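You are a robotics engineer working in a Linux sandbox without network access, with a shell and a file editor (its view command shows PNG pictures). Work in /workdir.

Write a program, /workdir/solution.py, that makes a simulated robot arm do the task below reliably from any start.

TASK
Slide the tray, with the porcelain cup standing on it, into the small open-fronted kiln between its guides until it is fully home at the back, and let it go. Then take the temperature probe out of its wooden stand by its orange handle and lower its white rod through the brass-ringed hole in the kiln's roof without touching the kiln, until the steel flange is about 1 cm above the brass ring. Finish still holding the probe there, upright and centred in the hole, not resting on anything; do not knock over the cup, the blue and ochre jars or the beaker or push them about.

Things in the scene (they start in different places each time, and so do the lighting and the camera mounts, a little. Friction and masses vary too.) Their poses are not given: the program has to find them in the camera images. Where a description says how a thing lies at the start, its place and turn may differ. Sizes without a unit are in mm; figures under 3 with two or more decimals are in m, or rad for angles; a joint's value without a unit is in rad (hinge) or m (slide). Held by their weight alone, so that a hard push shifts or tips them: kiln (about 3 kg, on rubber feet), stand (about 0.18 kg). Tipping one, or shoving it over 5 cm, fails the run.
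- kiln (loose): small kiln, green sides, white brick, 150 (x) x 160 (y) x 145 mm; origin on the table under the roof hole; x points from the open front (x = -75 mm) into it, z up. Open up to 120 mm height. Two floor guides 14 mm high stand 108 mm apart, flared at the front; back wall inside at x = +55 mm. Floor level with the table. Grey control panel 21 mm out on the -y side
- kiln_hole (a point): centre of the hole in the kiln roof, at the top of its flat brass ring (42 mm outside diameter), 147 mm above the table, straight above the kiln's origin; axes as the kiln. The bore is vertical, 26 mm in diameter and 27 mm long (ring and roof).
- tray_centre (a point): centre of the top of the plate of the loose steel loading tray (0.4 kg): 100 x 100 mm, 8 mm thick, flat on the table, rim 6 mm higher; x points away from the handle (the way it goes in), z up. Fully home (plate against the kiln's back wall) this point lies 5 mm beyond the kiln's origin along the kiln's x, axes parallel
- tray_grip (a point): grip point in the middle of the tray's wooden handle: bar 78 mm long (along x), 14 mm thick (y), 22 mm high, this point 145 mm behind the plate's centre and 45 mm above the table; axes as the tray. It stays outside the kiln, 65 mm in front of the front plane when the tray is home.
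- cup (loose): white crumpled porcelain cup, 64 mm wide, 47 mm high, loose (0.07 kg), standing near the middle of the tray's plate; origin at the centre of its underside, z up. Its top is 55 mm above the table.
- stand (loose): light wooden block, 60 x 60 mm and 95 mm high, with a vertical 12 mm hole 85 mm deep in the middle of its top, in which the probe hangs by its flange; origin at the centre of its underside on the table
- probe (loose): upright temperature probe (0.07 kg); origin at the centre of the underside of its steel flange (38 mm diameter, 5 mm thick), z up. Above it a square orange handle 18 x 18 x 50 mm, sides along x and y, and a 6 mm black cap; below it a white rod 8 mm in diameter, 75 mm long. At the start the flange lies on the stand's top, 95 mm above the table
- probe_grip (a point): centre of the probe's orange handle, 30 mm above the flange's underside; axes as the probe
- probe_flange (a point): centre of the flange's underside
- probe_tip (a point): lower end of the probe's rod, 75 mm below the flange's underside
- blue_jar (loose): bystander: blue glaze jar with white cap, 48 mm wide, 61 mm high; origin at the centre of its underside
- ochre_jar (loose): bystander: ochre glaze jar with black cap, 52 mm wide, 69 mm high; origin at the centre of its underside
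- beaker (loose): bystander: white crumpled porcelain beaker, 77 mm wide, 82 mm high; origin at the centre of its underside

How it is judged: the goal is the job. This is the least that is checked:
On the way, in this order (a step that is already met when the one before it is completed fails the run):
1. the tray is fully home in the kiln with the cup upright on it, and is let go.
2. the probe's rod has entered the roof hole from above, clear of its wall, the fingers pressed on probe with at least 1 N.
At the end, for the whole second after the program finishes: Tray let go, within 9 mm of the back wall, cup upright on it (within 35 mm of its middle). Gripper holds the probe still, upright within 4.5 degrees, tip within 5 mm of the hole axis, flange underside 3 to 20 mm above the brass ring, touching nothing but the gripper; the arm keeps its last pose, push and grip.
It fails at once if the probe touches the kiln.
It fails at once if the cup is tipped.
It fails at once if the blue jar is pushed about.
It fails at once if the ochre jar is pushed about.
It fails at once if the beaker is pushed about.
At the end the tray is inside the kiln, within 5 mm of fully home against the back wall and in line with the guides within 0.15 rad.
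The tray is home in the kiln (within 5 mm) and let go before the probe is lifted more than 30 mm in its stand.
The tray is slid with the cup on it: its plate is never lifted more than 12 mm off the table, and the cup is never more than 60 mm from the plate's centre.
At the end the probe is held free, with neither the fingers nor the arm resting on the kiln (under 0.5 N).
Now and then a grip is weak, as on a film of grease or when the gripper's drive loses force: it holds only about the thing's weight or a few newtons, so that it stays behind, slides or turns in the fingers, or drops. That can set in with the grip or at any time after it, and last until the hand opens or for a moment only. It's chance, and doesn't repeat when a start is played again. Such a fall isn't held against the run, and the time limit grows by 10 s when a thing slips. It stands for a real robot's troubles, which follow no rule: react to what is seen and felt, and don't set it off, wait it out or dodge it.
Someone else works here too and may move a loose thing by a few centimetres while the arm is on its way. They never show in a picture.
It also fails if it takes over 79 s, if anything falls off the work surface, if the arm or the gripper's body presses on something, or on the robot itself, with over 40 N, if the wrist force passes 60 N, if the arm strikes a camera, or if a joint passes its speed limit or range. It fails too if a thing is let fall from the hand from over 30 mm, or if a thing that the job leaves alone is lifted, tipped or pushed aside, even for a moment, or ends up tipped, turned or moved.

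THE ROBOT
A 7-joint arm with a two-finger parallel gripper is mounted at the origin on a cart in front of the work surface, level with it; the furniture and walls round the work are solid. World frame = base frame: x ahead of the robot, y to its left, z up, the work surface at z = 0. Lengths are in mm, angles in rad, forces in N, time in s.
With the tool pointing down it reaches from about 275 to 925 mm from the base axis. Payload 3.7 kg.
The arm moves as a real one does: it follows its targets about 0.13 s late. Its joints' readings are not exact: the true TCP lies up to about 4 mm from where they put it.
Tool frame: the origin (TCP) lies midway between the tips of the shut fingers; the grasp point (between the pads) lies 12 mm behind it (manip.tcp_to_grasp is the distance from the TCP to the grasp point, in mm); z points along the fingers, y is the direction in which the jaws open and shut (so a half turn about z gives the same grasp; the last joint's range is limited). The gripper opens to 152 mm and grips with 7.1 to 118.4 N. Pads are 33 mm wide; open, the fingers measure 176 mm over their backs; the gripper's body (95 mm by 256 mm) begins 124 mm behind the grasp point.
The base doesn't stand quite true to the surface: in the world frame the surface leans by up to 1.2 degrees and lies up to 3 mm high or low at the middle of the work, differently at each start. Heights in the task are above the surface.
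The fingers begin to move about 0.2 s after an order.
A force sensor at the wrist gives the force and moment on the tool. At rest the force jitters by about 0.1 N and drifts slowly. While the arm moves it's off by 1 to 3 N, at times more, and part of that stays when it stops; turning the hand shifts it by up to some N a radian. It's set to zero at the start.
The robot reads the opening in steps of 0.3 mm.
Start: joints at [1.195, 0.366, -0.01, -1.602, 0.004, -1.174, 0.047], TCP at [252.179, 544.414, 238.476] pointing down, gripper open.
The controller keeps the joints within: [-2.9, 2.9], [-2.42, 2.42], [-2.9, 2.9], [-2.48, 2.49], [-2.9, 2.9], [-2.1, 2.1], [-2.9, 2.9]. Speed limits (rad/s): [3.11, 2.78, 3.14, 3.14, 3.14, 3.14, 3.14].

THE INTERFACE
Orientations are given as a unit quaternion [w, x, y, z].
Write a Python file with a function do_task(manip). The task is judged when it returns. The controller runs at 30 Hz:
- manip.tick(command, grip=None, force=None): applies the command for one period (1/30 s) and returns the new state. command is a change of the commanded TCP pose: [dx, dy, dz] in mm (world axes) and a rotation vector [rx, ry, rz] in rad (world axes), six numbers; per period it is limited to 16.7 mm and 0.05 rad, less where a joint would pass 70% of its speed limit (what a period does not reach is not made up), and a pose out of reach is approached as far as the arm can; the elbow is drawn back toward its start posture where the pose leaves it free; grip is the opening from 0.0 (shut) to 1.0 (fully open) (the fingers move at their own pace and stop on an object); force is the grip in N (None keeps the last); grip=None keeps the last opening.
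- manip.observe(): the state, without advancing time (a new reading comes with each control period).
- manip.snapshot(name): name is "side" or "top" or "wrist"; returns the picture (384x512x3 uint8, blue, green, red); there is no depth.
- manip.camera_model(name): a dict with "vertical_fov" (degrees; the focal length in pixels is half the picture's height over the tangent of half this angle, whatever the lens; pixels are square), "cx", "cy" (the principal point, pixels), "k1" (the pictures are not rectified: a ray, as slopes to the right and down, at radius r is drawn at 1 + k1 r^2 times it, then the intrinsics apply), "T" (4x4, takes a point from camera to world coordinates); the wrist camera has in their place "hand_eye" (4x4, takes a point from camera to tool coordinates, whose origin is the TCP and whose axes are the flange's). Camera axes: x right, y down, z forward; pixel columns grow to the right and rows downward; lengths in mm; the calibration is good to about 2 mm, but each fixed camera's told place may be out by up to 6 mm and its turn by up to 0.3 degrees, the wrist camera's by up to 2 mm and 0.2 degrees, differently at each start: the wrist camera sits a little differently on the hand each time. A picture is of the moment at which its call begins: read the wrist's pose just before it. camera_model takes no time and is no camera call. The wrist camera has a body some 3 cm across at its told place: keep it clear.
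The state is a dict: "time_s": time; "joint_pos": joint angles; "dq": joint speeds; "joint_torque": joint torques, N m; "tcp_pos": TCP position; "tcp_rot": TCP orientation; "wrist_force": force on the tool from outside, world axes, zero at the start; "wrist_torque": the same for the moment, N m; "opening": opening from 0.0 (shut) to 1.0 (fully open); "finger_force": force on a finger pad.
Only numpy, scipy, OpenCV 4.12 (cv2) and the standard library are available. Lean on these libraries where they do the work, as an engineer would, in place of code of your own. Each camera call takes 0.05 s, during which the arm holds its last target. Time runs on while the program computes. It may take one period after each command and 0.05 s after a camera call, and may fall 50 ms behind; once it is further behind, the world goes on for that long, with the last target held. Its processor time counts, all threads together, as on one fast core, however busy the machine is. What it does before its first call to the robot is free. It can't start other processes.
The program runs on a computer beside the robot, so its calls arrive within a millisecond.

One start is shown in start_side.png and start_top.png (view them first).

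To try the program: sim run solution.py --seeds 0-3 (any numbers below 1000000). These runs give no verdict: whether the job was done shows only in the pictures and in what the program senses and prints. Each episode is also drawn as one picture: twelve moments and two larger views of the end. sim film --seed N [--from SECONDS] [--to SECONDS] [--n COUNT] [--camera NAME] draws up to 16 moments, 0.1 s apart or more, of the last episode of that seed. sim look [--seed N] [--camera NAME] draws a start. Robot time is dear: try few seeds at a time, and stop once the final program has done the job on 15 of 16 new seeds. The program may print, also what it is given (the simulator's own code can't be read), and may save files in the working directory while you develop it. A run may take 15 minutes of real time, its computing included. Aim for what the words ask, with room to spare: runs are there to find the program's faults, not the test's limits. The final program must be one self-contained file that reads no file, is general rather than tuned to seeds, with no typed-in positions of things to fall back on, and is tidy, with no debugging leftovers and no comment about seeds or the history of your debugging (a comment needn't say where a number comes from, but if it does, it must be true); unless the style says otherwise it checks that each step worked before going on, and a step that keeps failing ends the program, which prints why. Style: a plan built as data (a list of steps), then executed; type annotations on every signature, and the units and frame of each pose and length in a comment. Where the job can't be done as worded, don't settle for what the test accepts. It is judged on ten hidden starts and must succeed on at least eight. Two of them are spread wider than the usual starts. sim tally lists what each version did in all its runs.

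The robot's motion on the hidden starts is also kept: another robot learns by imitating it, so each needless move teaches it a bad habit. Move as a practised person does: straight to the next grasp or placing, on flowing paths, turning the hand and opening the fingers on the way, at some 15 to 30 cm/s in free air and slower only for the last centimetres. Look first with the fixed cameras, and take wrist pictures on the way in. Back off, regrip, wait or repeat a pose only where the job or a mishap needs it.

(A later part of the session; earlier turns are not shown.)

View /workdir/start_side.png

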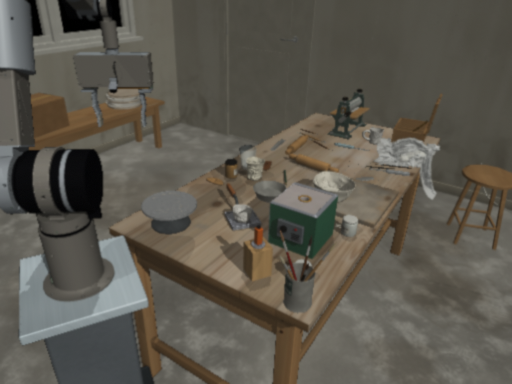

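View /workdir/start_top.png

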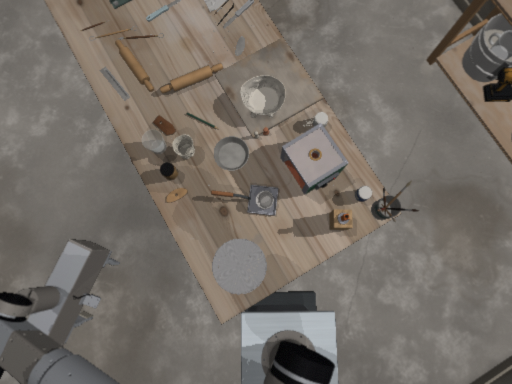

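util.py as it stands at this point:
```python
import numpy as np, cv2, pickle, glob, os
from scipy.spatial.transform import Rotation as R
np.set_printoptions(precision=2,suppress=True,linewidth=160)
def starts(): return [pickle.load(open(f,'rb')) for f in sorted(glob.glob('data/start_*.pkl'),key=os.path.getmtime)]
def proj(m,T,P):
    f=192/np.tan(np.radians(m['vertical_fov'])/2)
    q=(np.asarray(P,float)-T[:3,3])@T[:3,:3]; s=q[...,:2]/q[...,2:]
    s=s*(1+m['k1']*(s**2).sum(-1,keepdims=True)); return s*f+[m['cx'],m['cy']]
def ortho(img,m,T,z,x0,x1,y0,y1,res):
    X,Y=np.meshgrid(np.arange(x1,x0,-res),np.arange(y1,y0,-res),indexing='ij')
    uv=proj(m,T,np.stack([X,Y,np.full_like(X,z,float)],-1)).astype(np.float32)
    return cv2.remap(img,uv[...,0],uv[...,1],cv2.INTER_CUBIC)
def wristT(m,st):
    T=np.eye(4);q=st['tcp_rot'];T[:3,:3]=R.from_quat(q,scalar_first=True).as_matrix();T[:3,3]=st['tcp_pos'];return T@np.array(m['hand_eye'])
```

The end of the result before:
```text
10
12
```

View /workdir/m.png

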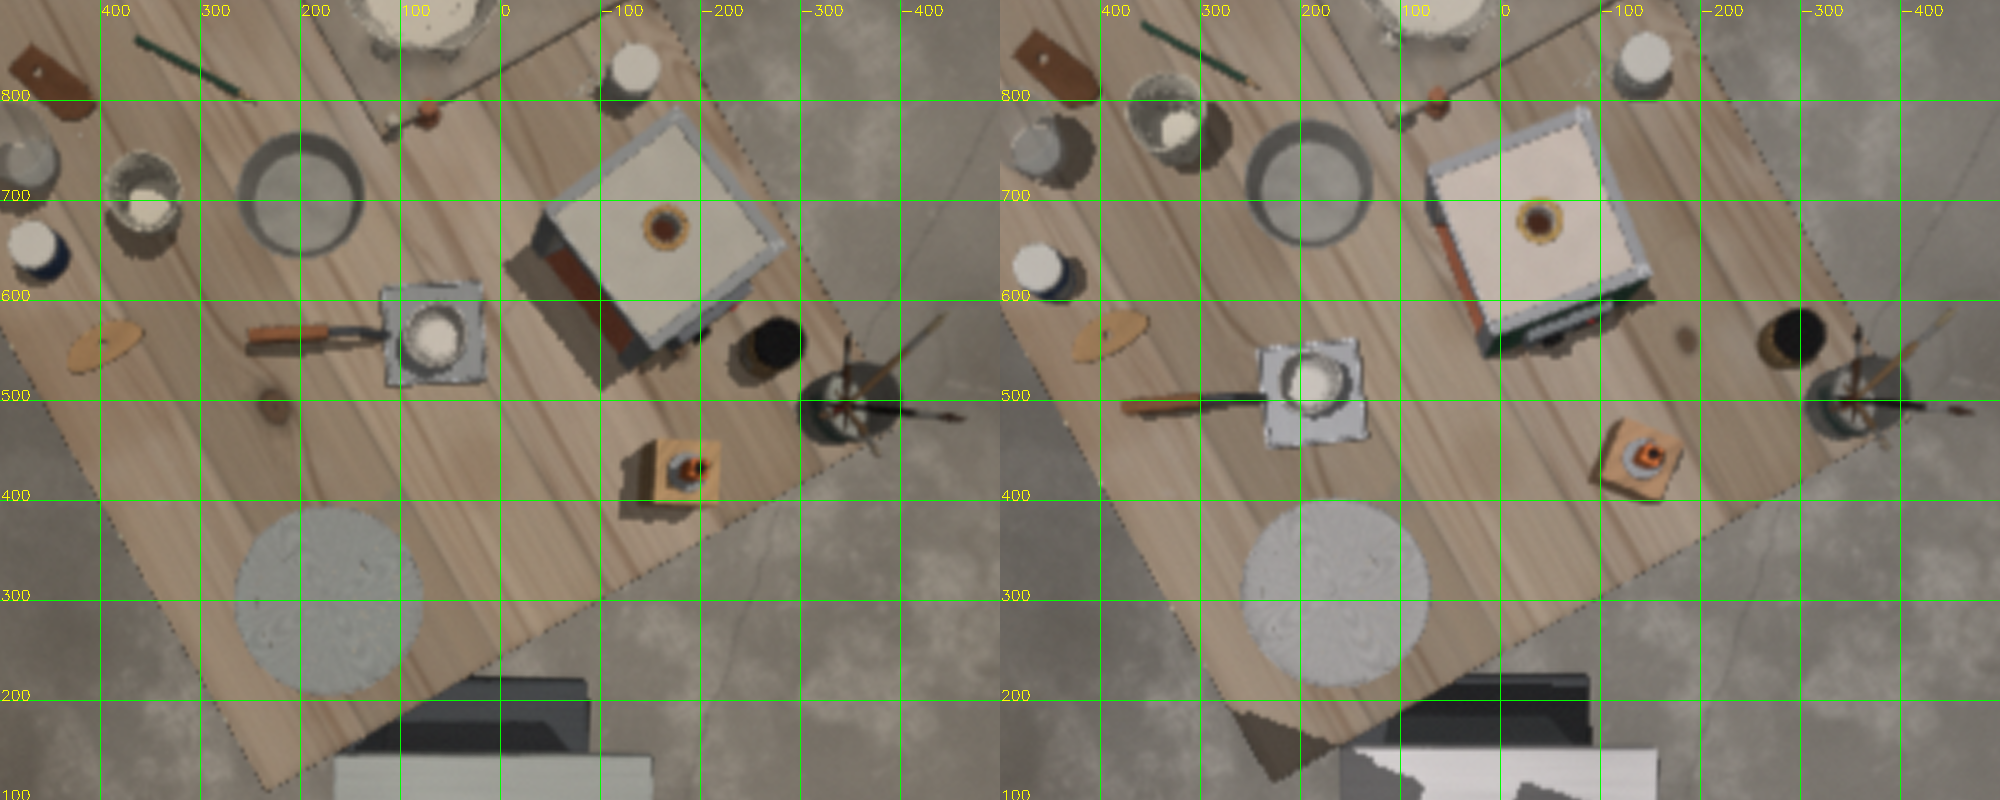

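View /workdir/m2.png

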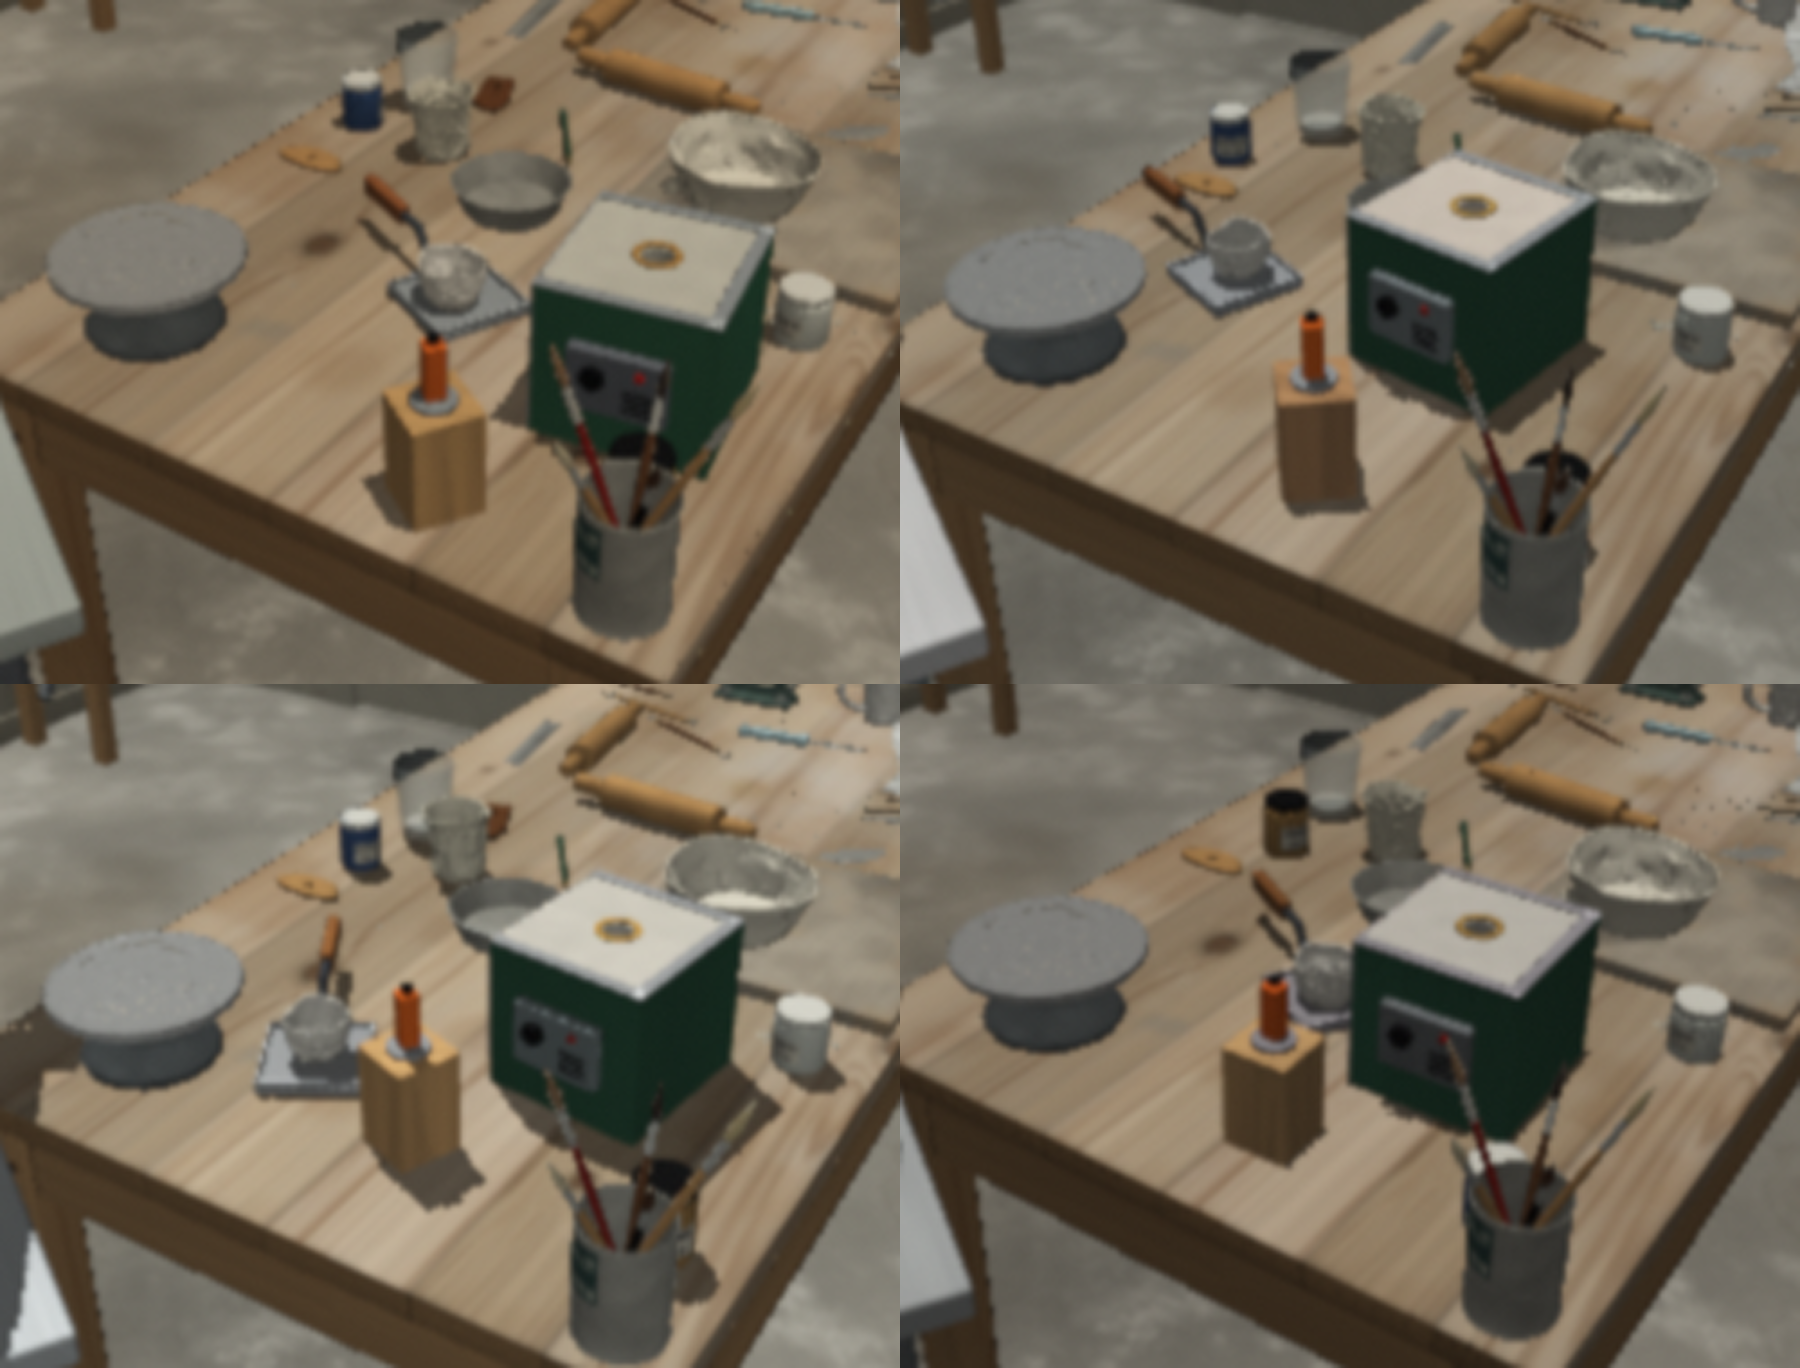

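```bash
cd /workdir; cat > survey.py <<'E'
import numpy as np, cv2, pickle
from scipy.spatial.transform import Rotation as R
def rot(yaw,pitch=0): return R.from_euler('z',yaw,degrees=True)*R.from_euler('x',180,degrees=True)*R.from_euler('y',pitch,degrees=True)
def do_task(manip):
    st=manip.observe(); p=st['tcp_pos'].copy(); r=R.from_quat(st['tcp_rot'],scalar_first=True); out=[]; log=[]
    def go(P,Q,g=None):
        nonlocal p,r
        P=np.array(P,float); d=P-p; w=(Q*r.inv()).as_rotvec()
        n=int(max(np.linalg.norm(d)/9,np.linalg.norm(w)/0.03,10))
        s=np.linspace(0,1,n+1); s=np.diff(3*s*s-2*s**3)
        for k in s: log.append(manip.tick(np.r_[d*k,w*k],g))
        for k in range(9): log.append(manip.tick(np.zeros(6)))
        p,r=P,Q
        d={'st':manip.observe()}
        for c in ('wrist','side','top'): d[c]=manip.snapshot(c); d[c+'_m']=manip.camera_model(c)
        out.append(d); print(P,d['st']['tcp_pos'].round(1),d['st']['joint_pos'].round(2),d['st']['wrist_force'].round(1),d['st']['opening'])
    go([480,330,200],rot(-20),0.4)
    go([497,330,150],rot(-86))
    go([497,330,80],rot(-86),0.3)
    go([560,200,110],rot(-70,30))
    go([600,80,220],rot(-70))
    go([640,-25,230],rot(-20),0.12)
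    go([440,-122,230],rot(-20),0.3)
    go([440,-122,175],rot(-20))
    pickle.dump((out,log),open('/workdir/data/survey.pkl','wb'))
E
sim run survey.py --seeds 0; python3 -c "
from util import *
o,l=pickle.load(open('data/survey.pkl','rb'))
im=[cv2.resize(d['wrist'],None,fx=1.8,fy=1.8,interpolation=cv2.INTER_CUBIC) for d in o]
cv2.imwrite('m.png',np.vstack([np.hstack(im[i:i+2]) for i in (0,2)]))
cv2.imwrite('m2.png',np.vstack([np.hstack(im[i:i+2]) for i in (4,6)]))
cv2.imwrite('m3.png',np.vstack([np.hstack([o[i][c] for i in (2,3,5,7)]) for c in ('top','side')]))
"
```

View /workdir/m.png

View /workdir/m2.png

View /workdir/m3.png

```text
seed 0: ran (11.47 s)
  peaks (forces smoothed over 0.04 s; joint_speed as a share of its limit): {'wrist_N': 5.9, 'joint_speed': 0.58}
  printed:
    [480. 330. 200.] [479.4 331.1 200.6] [ 0.87  0.43 -0.3  -1.64  0.14 -1.09  0.88] [ 0.9 -0.4 -0.2] 0.3998753934942288
    [497. 330. 150.] [498.3 332.8 150.5] [ 0.89  0.53 -0.37 -1.64  0.21 -1.01  1.96] [-0.4 -1.4 -0.6] 0.3998753934942288
    [497. 330.  80.] [497.7 332.   82.5] [ 0.83  0.58 -0.28 -1.72  0.2  -0.87  1.96] [-0.4 -0.9 -0.5] 0.30032135362014695
    [560. 200. 110.] [561.9 199.6 110. ] [ 0.98  0.7  -0.41 -1.7  -0.29 -0.96  2.06] [-0.1 -1.7  0.8] 0.30032135362014695
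    [600.  80. 220.] [596.2  79.7 216.1] [ 0.31  0.43 -0.17 -1.59  0.07 -1.15  1.34] [-0.3 -1.4 -0.9] 0.30032135362014695
    [640. -25. 230.] [640.3 -22.9 233.8] [-0.01  0.43  0.03 -1.52 -0.01 -1.19  0.37] [ 0.2 -0.9 -0.2] 0.11946484784889823
    [ 440. -122.  230.] [ 441.9 -121.1  229.9] [-0.11  0.15 -0.1  -1.92  0.02 -1.07  0.13] [ 0.4 -0.7 -0.2] 0.30032135362014695
    [ 440. -122.  175.] [ 441.1 -121.8  178. ] [-0.11  0.2  -0.11 -1.99  0.03 -0.94  0.12] [ 0.3 -1.   0.1] 0.30032135362014695
seed 0 drawn, picture: /workdir/pics/film_13_0.png
1 run
```

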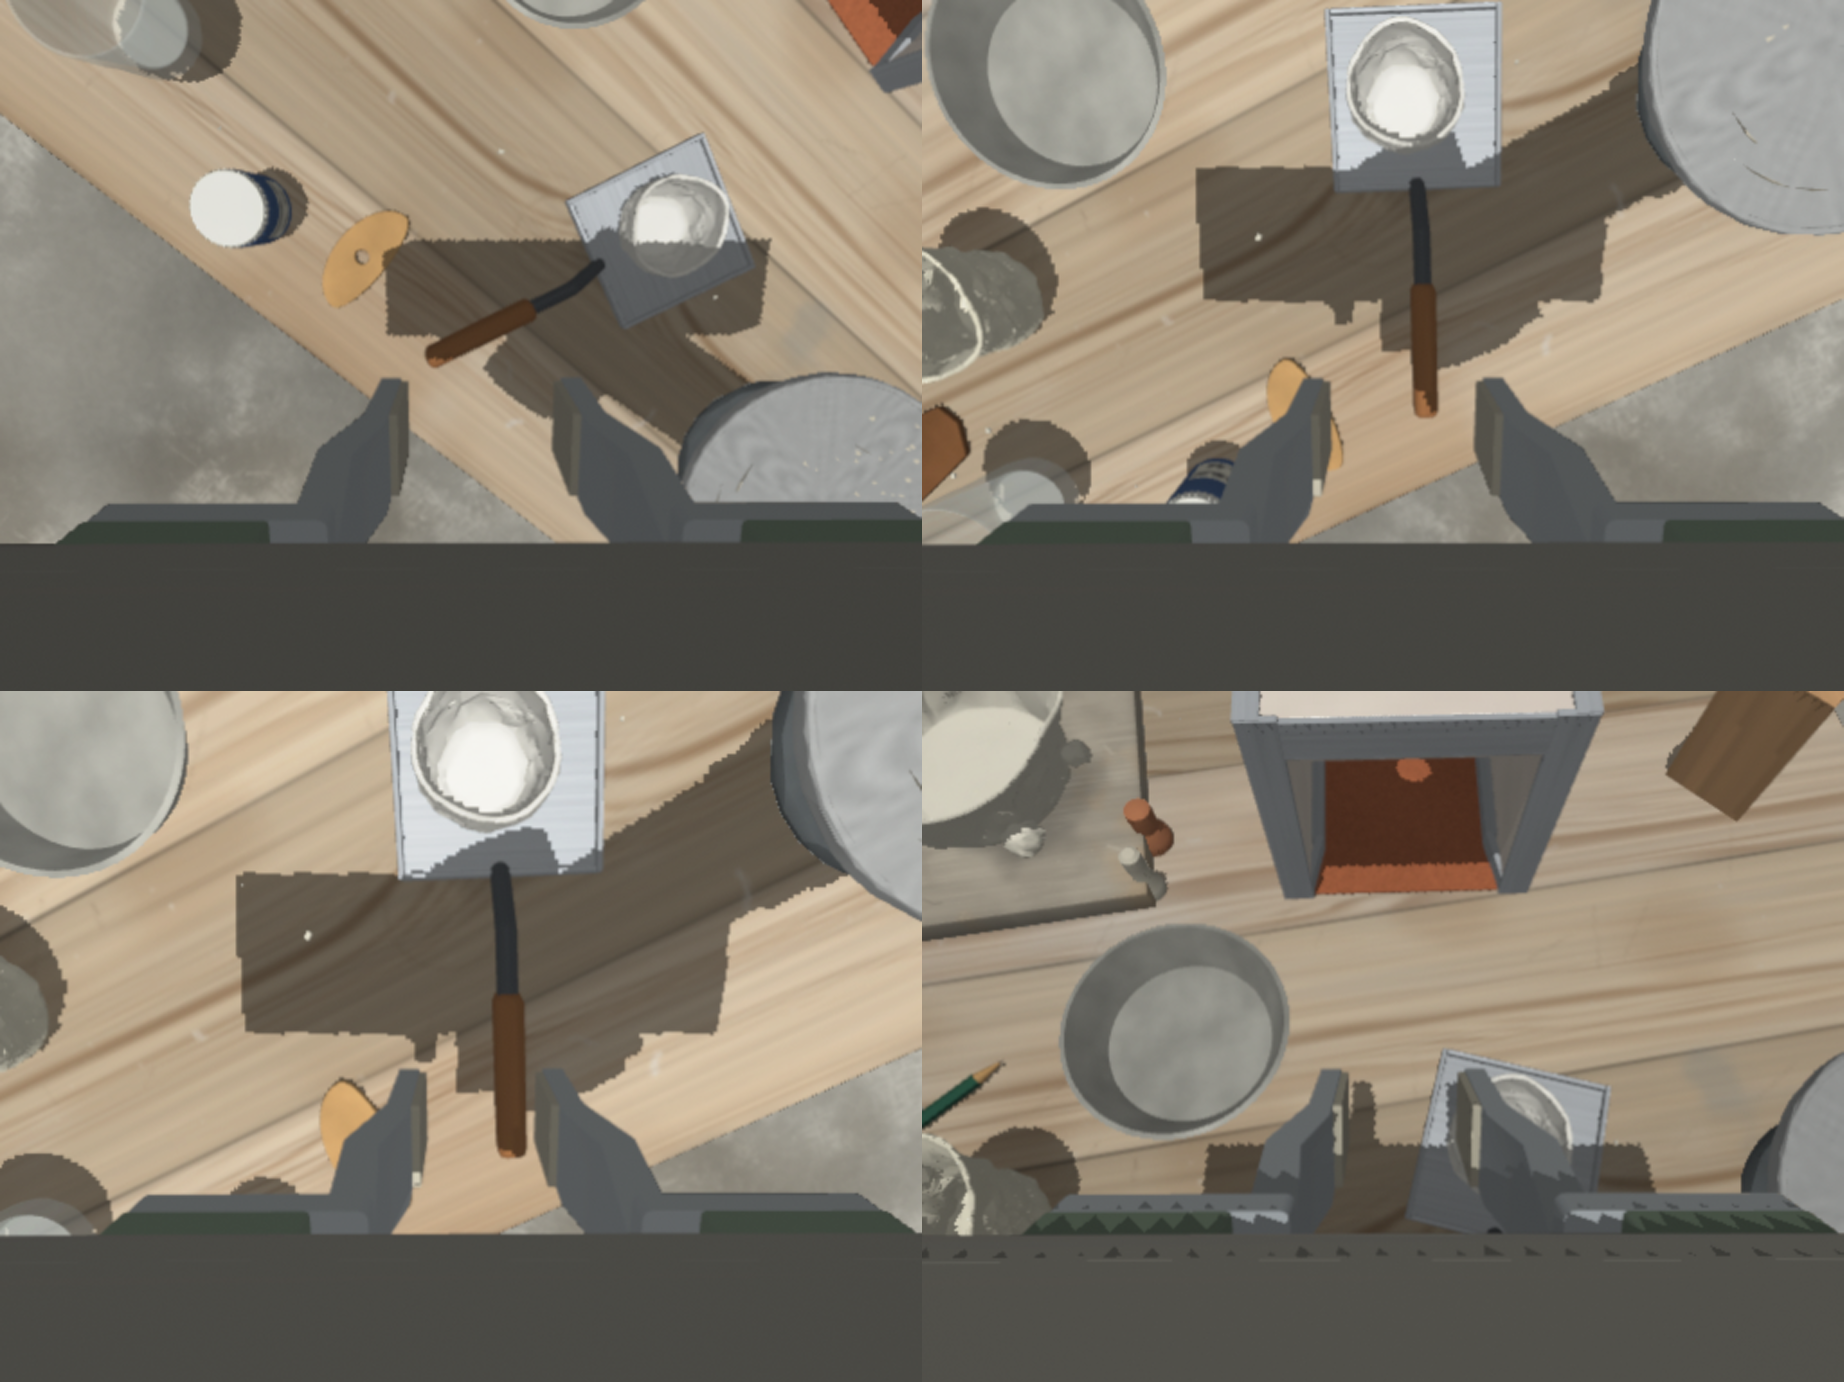

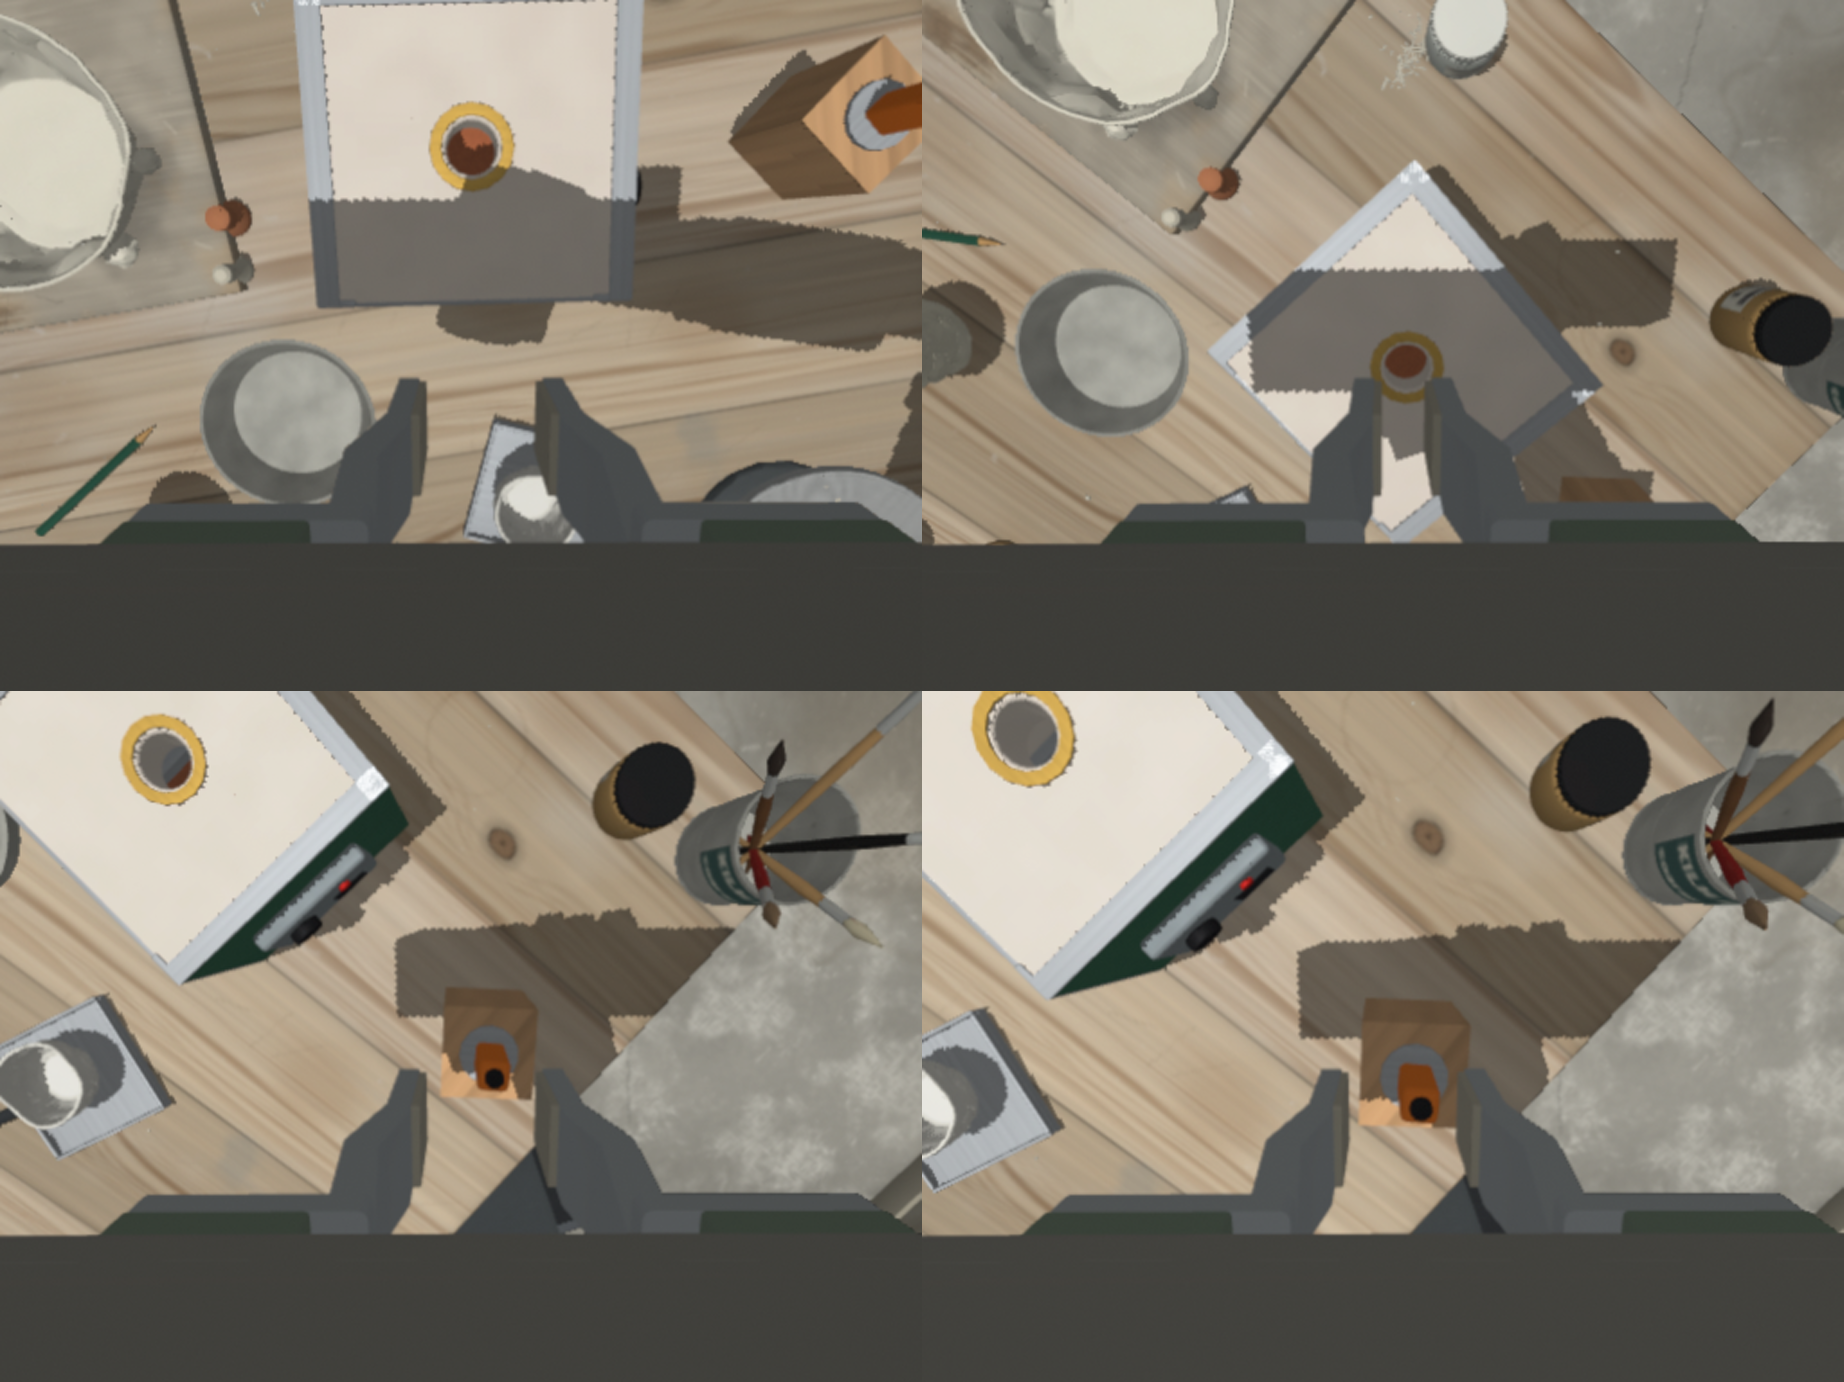

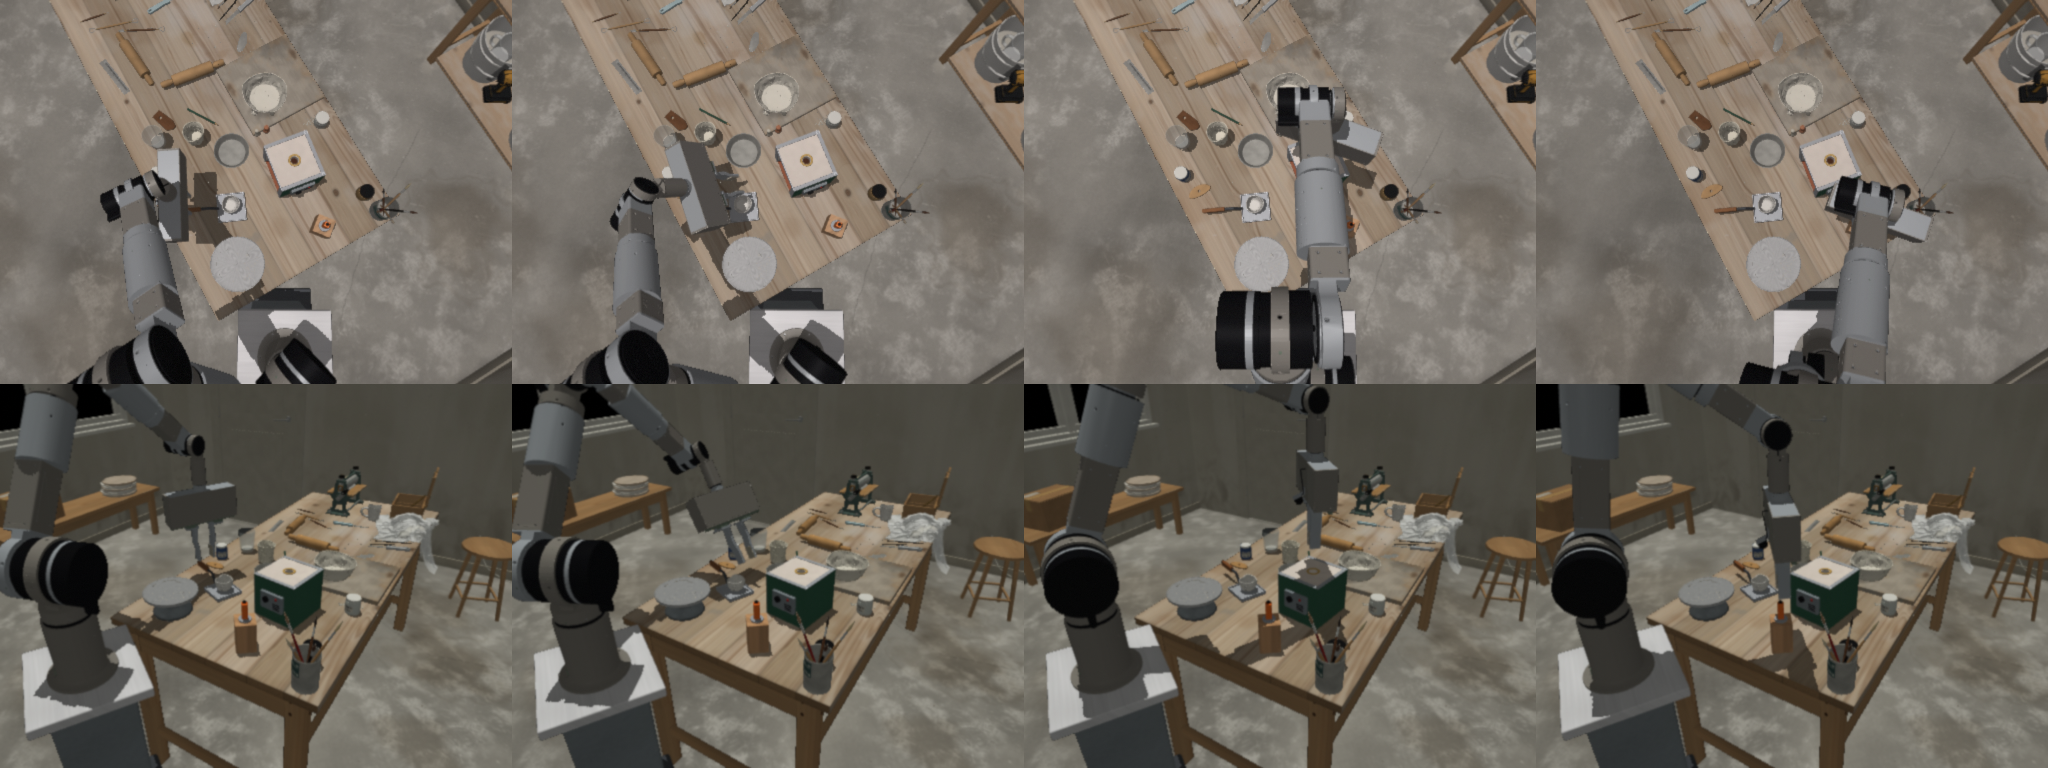

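```bash
cd /workdir; python3 -c "
from util import *
o,l=pickle.load(open('data/survey.pkl','rb'));S=starts()
def ch(im):
  L=np.log(im.astype(np.float32)+4);return L[...,2]-L[...,0],L[...,2]-L[...,1]
def v(a,lo,hi): return cv2.applyColorMap(np.clip((a-lo)/(hi-lo)*255,0,255).astype(np.uint8),cv2.COLORMAP_TURBO)
ims=[o[1]['wrist'],o[4]['wrist'],o[7]['wrist'],cv2.resize(S[6]['top'][90:282,150:406],None,fx=2,fy=2)]
cv2.imwrite('m.png',np.vstack([np.hstack(ims),np.hstack([v(ch(i)[0],-.3,1.7) for i in ims]),np.hstack([v(ch(i)[1],-.2,.8) for i in ims])]))
for s in l[:110:2]: print(round(s['time_s'],2),s['tcp_pos'],s['wrist_force'],round(s['opening'],2))
print()
for s in l[-22:]: print(round(s['time_s'],2),s['tcp_pos'],s['wrist_force'],R.from_quat(s['tcp_rot'],scalar_first=True).as_euler('ZYX',degrees=True))
"
```

View /workdir/m.png

```text
0.03 [251.88 544.03 237.75] [ 0.13  0.05 -0.04] 1.0
0.1 [251.9  544.01 237.76] [-0.   -0.07  0.04] 1.0
0.17 [251.89 544.02 237.75] [-0.42  0.49  0.23] 1.0
0.23 [253.38 543.07 237.88] [-2.7   1.02 -0.68] 0.98
0.3 [258.07 540.76 237.91] [-1.87  1.71  1.6 ] 0.91
0.37 [264.81 535.24 236.37] [-1.28  2.37  1.02] 0.81
0.43 [272.93 527.48 234.26] [-0.68  0.15  0.07] 0.72
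0.5 [282.23 518.73 232.51] [-0.6   0.62  0.2 ] 0.62
0.57 [292.83 508.99 230.97] [-0.28  1.73 -1.85] 0.52
0.63 [304.47 498.29 229.26] [-0.89  1.51 -0.65] 0.43
0.7 [316.96 486.77 227.6 ] [-1.23  0.22 -0.15] 0.41
0.77 [330.18 474.66 226.37] [-2.08 -0.26  1.45] 0.4
0.83 [343.93 462.16 225.64] [-1.48 -0.66 -0.05] 0.4
0.9 [358.04 449.47 225.42] [-0.61 -1.04  0.08] 0.4
0.97 [372.3  436.57 224.56] [-0.97 -1.15 -0.72] 0.4
1.03 [386.36 423.61 222.73] [0.97 0.65 1.39] 0.4
1.1 [399.77 410.41 220.1 ] [ 0.96 -0.36 -0.19] 0.4
1.17 [412.16 397.03 216.97] [ 1.46 -0.72 -0.67] 0.4
1.23 [423.43 383.83 213.58] [ 1.08 -0.26 -0.29] 0.4
1.3 [433.56 371.17 210.16] [-1.16 -1.9  -1.39] 0.4
1.37 [443.63 360.54 207.83] [ 0.66  0.6  -1.25] 0.4
1.43 [453.22 351.59 206.21] [ 1.56 -2.04 -0.56] 0.4
1.5 [461.42 343.93 204.85] [ 1.61 -0.31 -0.28] 0.4
1.57 [468.01 337.68 203.72] [ 0.66 -1.32 -0.27] 0.4
1.63 [472.93 333.1  202.88] [ 1.19 -1.07  0.33] 0.4
1.7 [476.93 329.66 202.49] [ 0.98 -1.03 -0.39] 0.4
1.77 [479.39 327.5  202.36] [ 1.29 -1.36 -0.31] 0.4
1.83 [479.78 328.2  201.74] [ 1.07 -1.31 -0.05] 0.4
1.9 [479.32 330.4  200.9 ] [ 0.32  0.03 -0.44] 0.4
2.12 [480.49 331.98 199.58] [ 0.48 -0.51 -0.42] 0.4
2.18 [480.92 331.65 199.54] [ 0.27 -0.6  -0.46] 0.4
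2.25 [481.55 331.67 199.41] [ 0.51 -0.74 -0.02] 0.4
2.32 [482.3  332.1  199.29] [0.14 0.1  0.39] 0.4
2.38 [483.26 332.65 199.3 ] [-0.28 -0.77 -0.82] 0.4
2.45 [484.53 333.3  199.2 ] [-0.33  1.07  0.66] 0.4
2.52 [486.76 332.07 197.81] [ 0.1  -1.18  0.45] 0.4
2.58 [488.55 330.73 194.97] [ 0.49 -1.29  0.52] 0.4
2.65 [489.86 329.81 191.26] [ 0.98 -1.32  0.22] 0.4
2.72 [490.87 329.24 187.1 ] [ 0.85  0.15 -1.09] 0.4
2.78 [491.74 328.8  182.77] [ 1.52 -0.97 -1.37] 0.4
2.85 [492.54 328.38 178.36] [ 0.7  -2.11  0.48] 0.4
2.92 [493.32 327.94 173.98] [ 1.39 -1.22 -0.38] 0.4
2.98 [494.07 327.5  169.72] [ 0.28 -2.08  0.13] 0.4
3.05 [494.8  327.07 165.69] [ 0.32 -2.1   0.57] 0.4
3.12 [495.53 326.72 162.02] [ 0.61 -1.32 -0.71] 0.4
3.18 [496.28 326.44 158.8 ] [ 0.01 -1.9  -0.62] 0.4
3.25 [497.07 326.28 156.16] [ 0.22 -1.77  0.09] 0.4
3.32 [497.84 326.36 154.23] [ 0.75 -2.98 -0.58] 0.4
3.38 [498.52 326.68 153.31] [ 0.15 -2.01 -0.88] 0.4
3.45 [499.06 327.24 153.23] [ 0.2  -2.86  0.57] 0.4
3.52 [498.66 329.32 152.53] [ 0.13 -1.42 -0.32] 0.4
3.58 [498.03 331.85 151.5 ] [-0.66 -0.81 -0.38] 0.4
3.65 [498.31 332.85 150.55] [-0.39 -1.37 -0.58] 0.4
3.87 [497.64 331.8  148.97] [-0.69 -1.78  0.5 ] 0.4
3.93 [498.48 331.48 147.33] [-0.24 -1.21  0.77] 0.4

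9.17 [ 442.28 -121.37  230.4 ] [ 0.54 -0.91 -0.3 ] [-19.72   0.06 179.8 ]
9.2 [ 442.07 -121.24  230.11] [ 0.6  -0.99 -0.21] [-19.73   0.07 179.82]
9.23 [ 441.85 -121.14  229.88] [ 0.42 -0.74 -0.2 ] [-19.74   0.08 179.84]
9.42 [ 440.88 -121.21  230.03] [ 0.53 -0.84  0.13] [-19.86   0.03 179.92]
9.45 [ 440.86 -121.25  230.16] [ 0.36 -0.75  0.69] [-19.88  -0.01 179.93]
9.48 [ 441.01 -121.34  229.87] [ 0.38 -0.93  1.66] [-19.89  -0.07 179.95]
9.52 [ 441.44 -121.42  228.86] [ 0.47 -0.82  1.05] [-19.89  -0.21 179.99]
9.55 [ 442.01 -121.49  227.01] [ 0.84 -0.83  1.9 ] [ -19.9    -0.43 -179.96]
9.58 [ 442.53 -121.56  223.8 ] [ 0.83 -0.82  3.02] [ -19.9    -0.65 -179.91]
9.62 [ 442.86 -121.6   219.01] [ 1.82 -0.98  3.18] [ -19.9    -0.81 -179.87]
9.65 [ 443.   -121.56  212.87] [ 1.48 -1.48  1.89] [ -19.89   -0.89 -179.84]
9.68 [ 442.85 -121.56  205.87] [ 1.24 -1.29  0.77] [ -19.91   -0.89 -179.84]
9.72 [ 442.47 -121.55  198.73] [-0.16 -1.07 -1.68] [ -19.92   -0.83 -179.84]
9.75 [ 441.87 -121.48  192.18] [ 0.59 -1.37 -2.31] [ -19.94   -0.71 -179.86]
9.78 [ 441.14 -121.39  186.86] [ 0.32 -0.74 -2.94] [ -19.95   -0.57 -179.89]
9.82 [ 440.54 -121.32  183.08] [ 0.59 -0.67 -2.88] [ -19.96   -0.44 -179.92]
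9.85 [ 440.26 -121.34  180.68] [ 0.3  -0.66 -1.51] [ -19.97   -0.35 -179.94]
9.88 [ 440.3  -121.41  179.31] [ 0.2  -0.99 -1.28] [ -19.97   -0.31 -179.95]
9.92 [ 440.56 -121.54  178.64] [ 0.48 -0.7  -0.63] [ -19.98   -0.31 -179.95]
9.95 [ 440.86 -121.66  178.34] [ 0.66 -0.84  0.05] [ -19.98   -0.33 -179.95]
9.98 [ 441.02 -121.73  178.15] [ 0.36 -0.89  0.03] [ -19.99   -0.35 -179.95]
10.02 [ 441.09 -121.78  178.03] [ 0.29 -0.96  0.06] [ -19.99   -0.35 -179.95]
```

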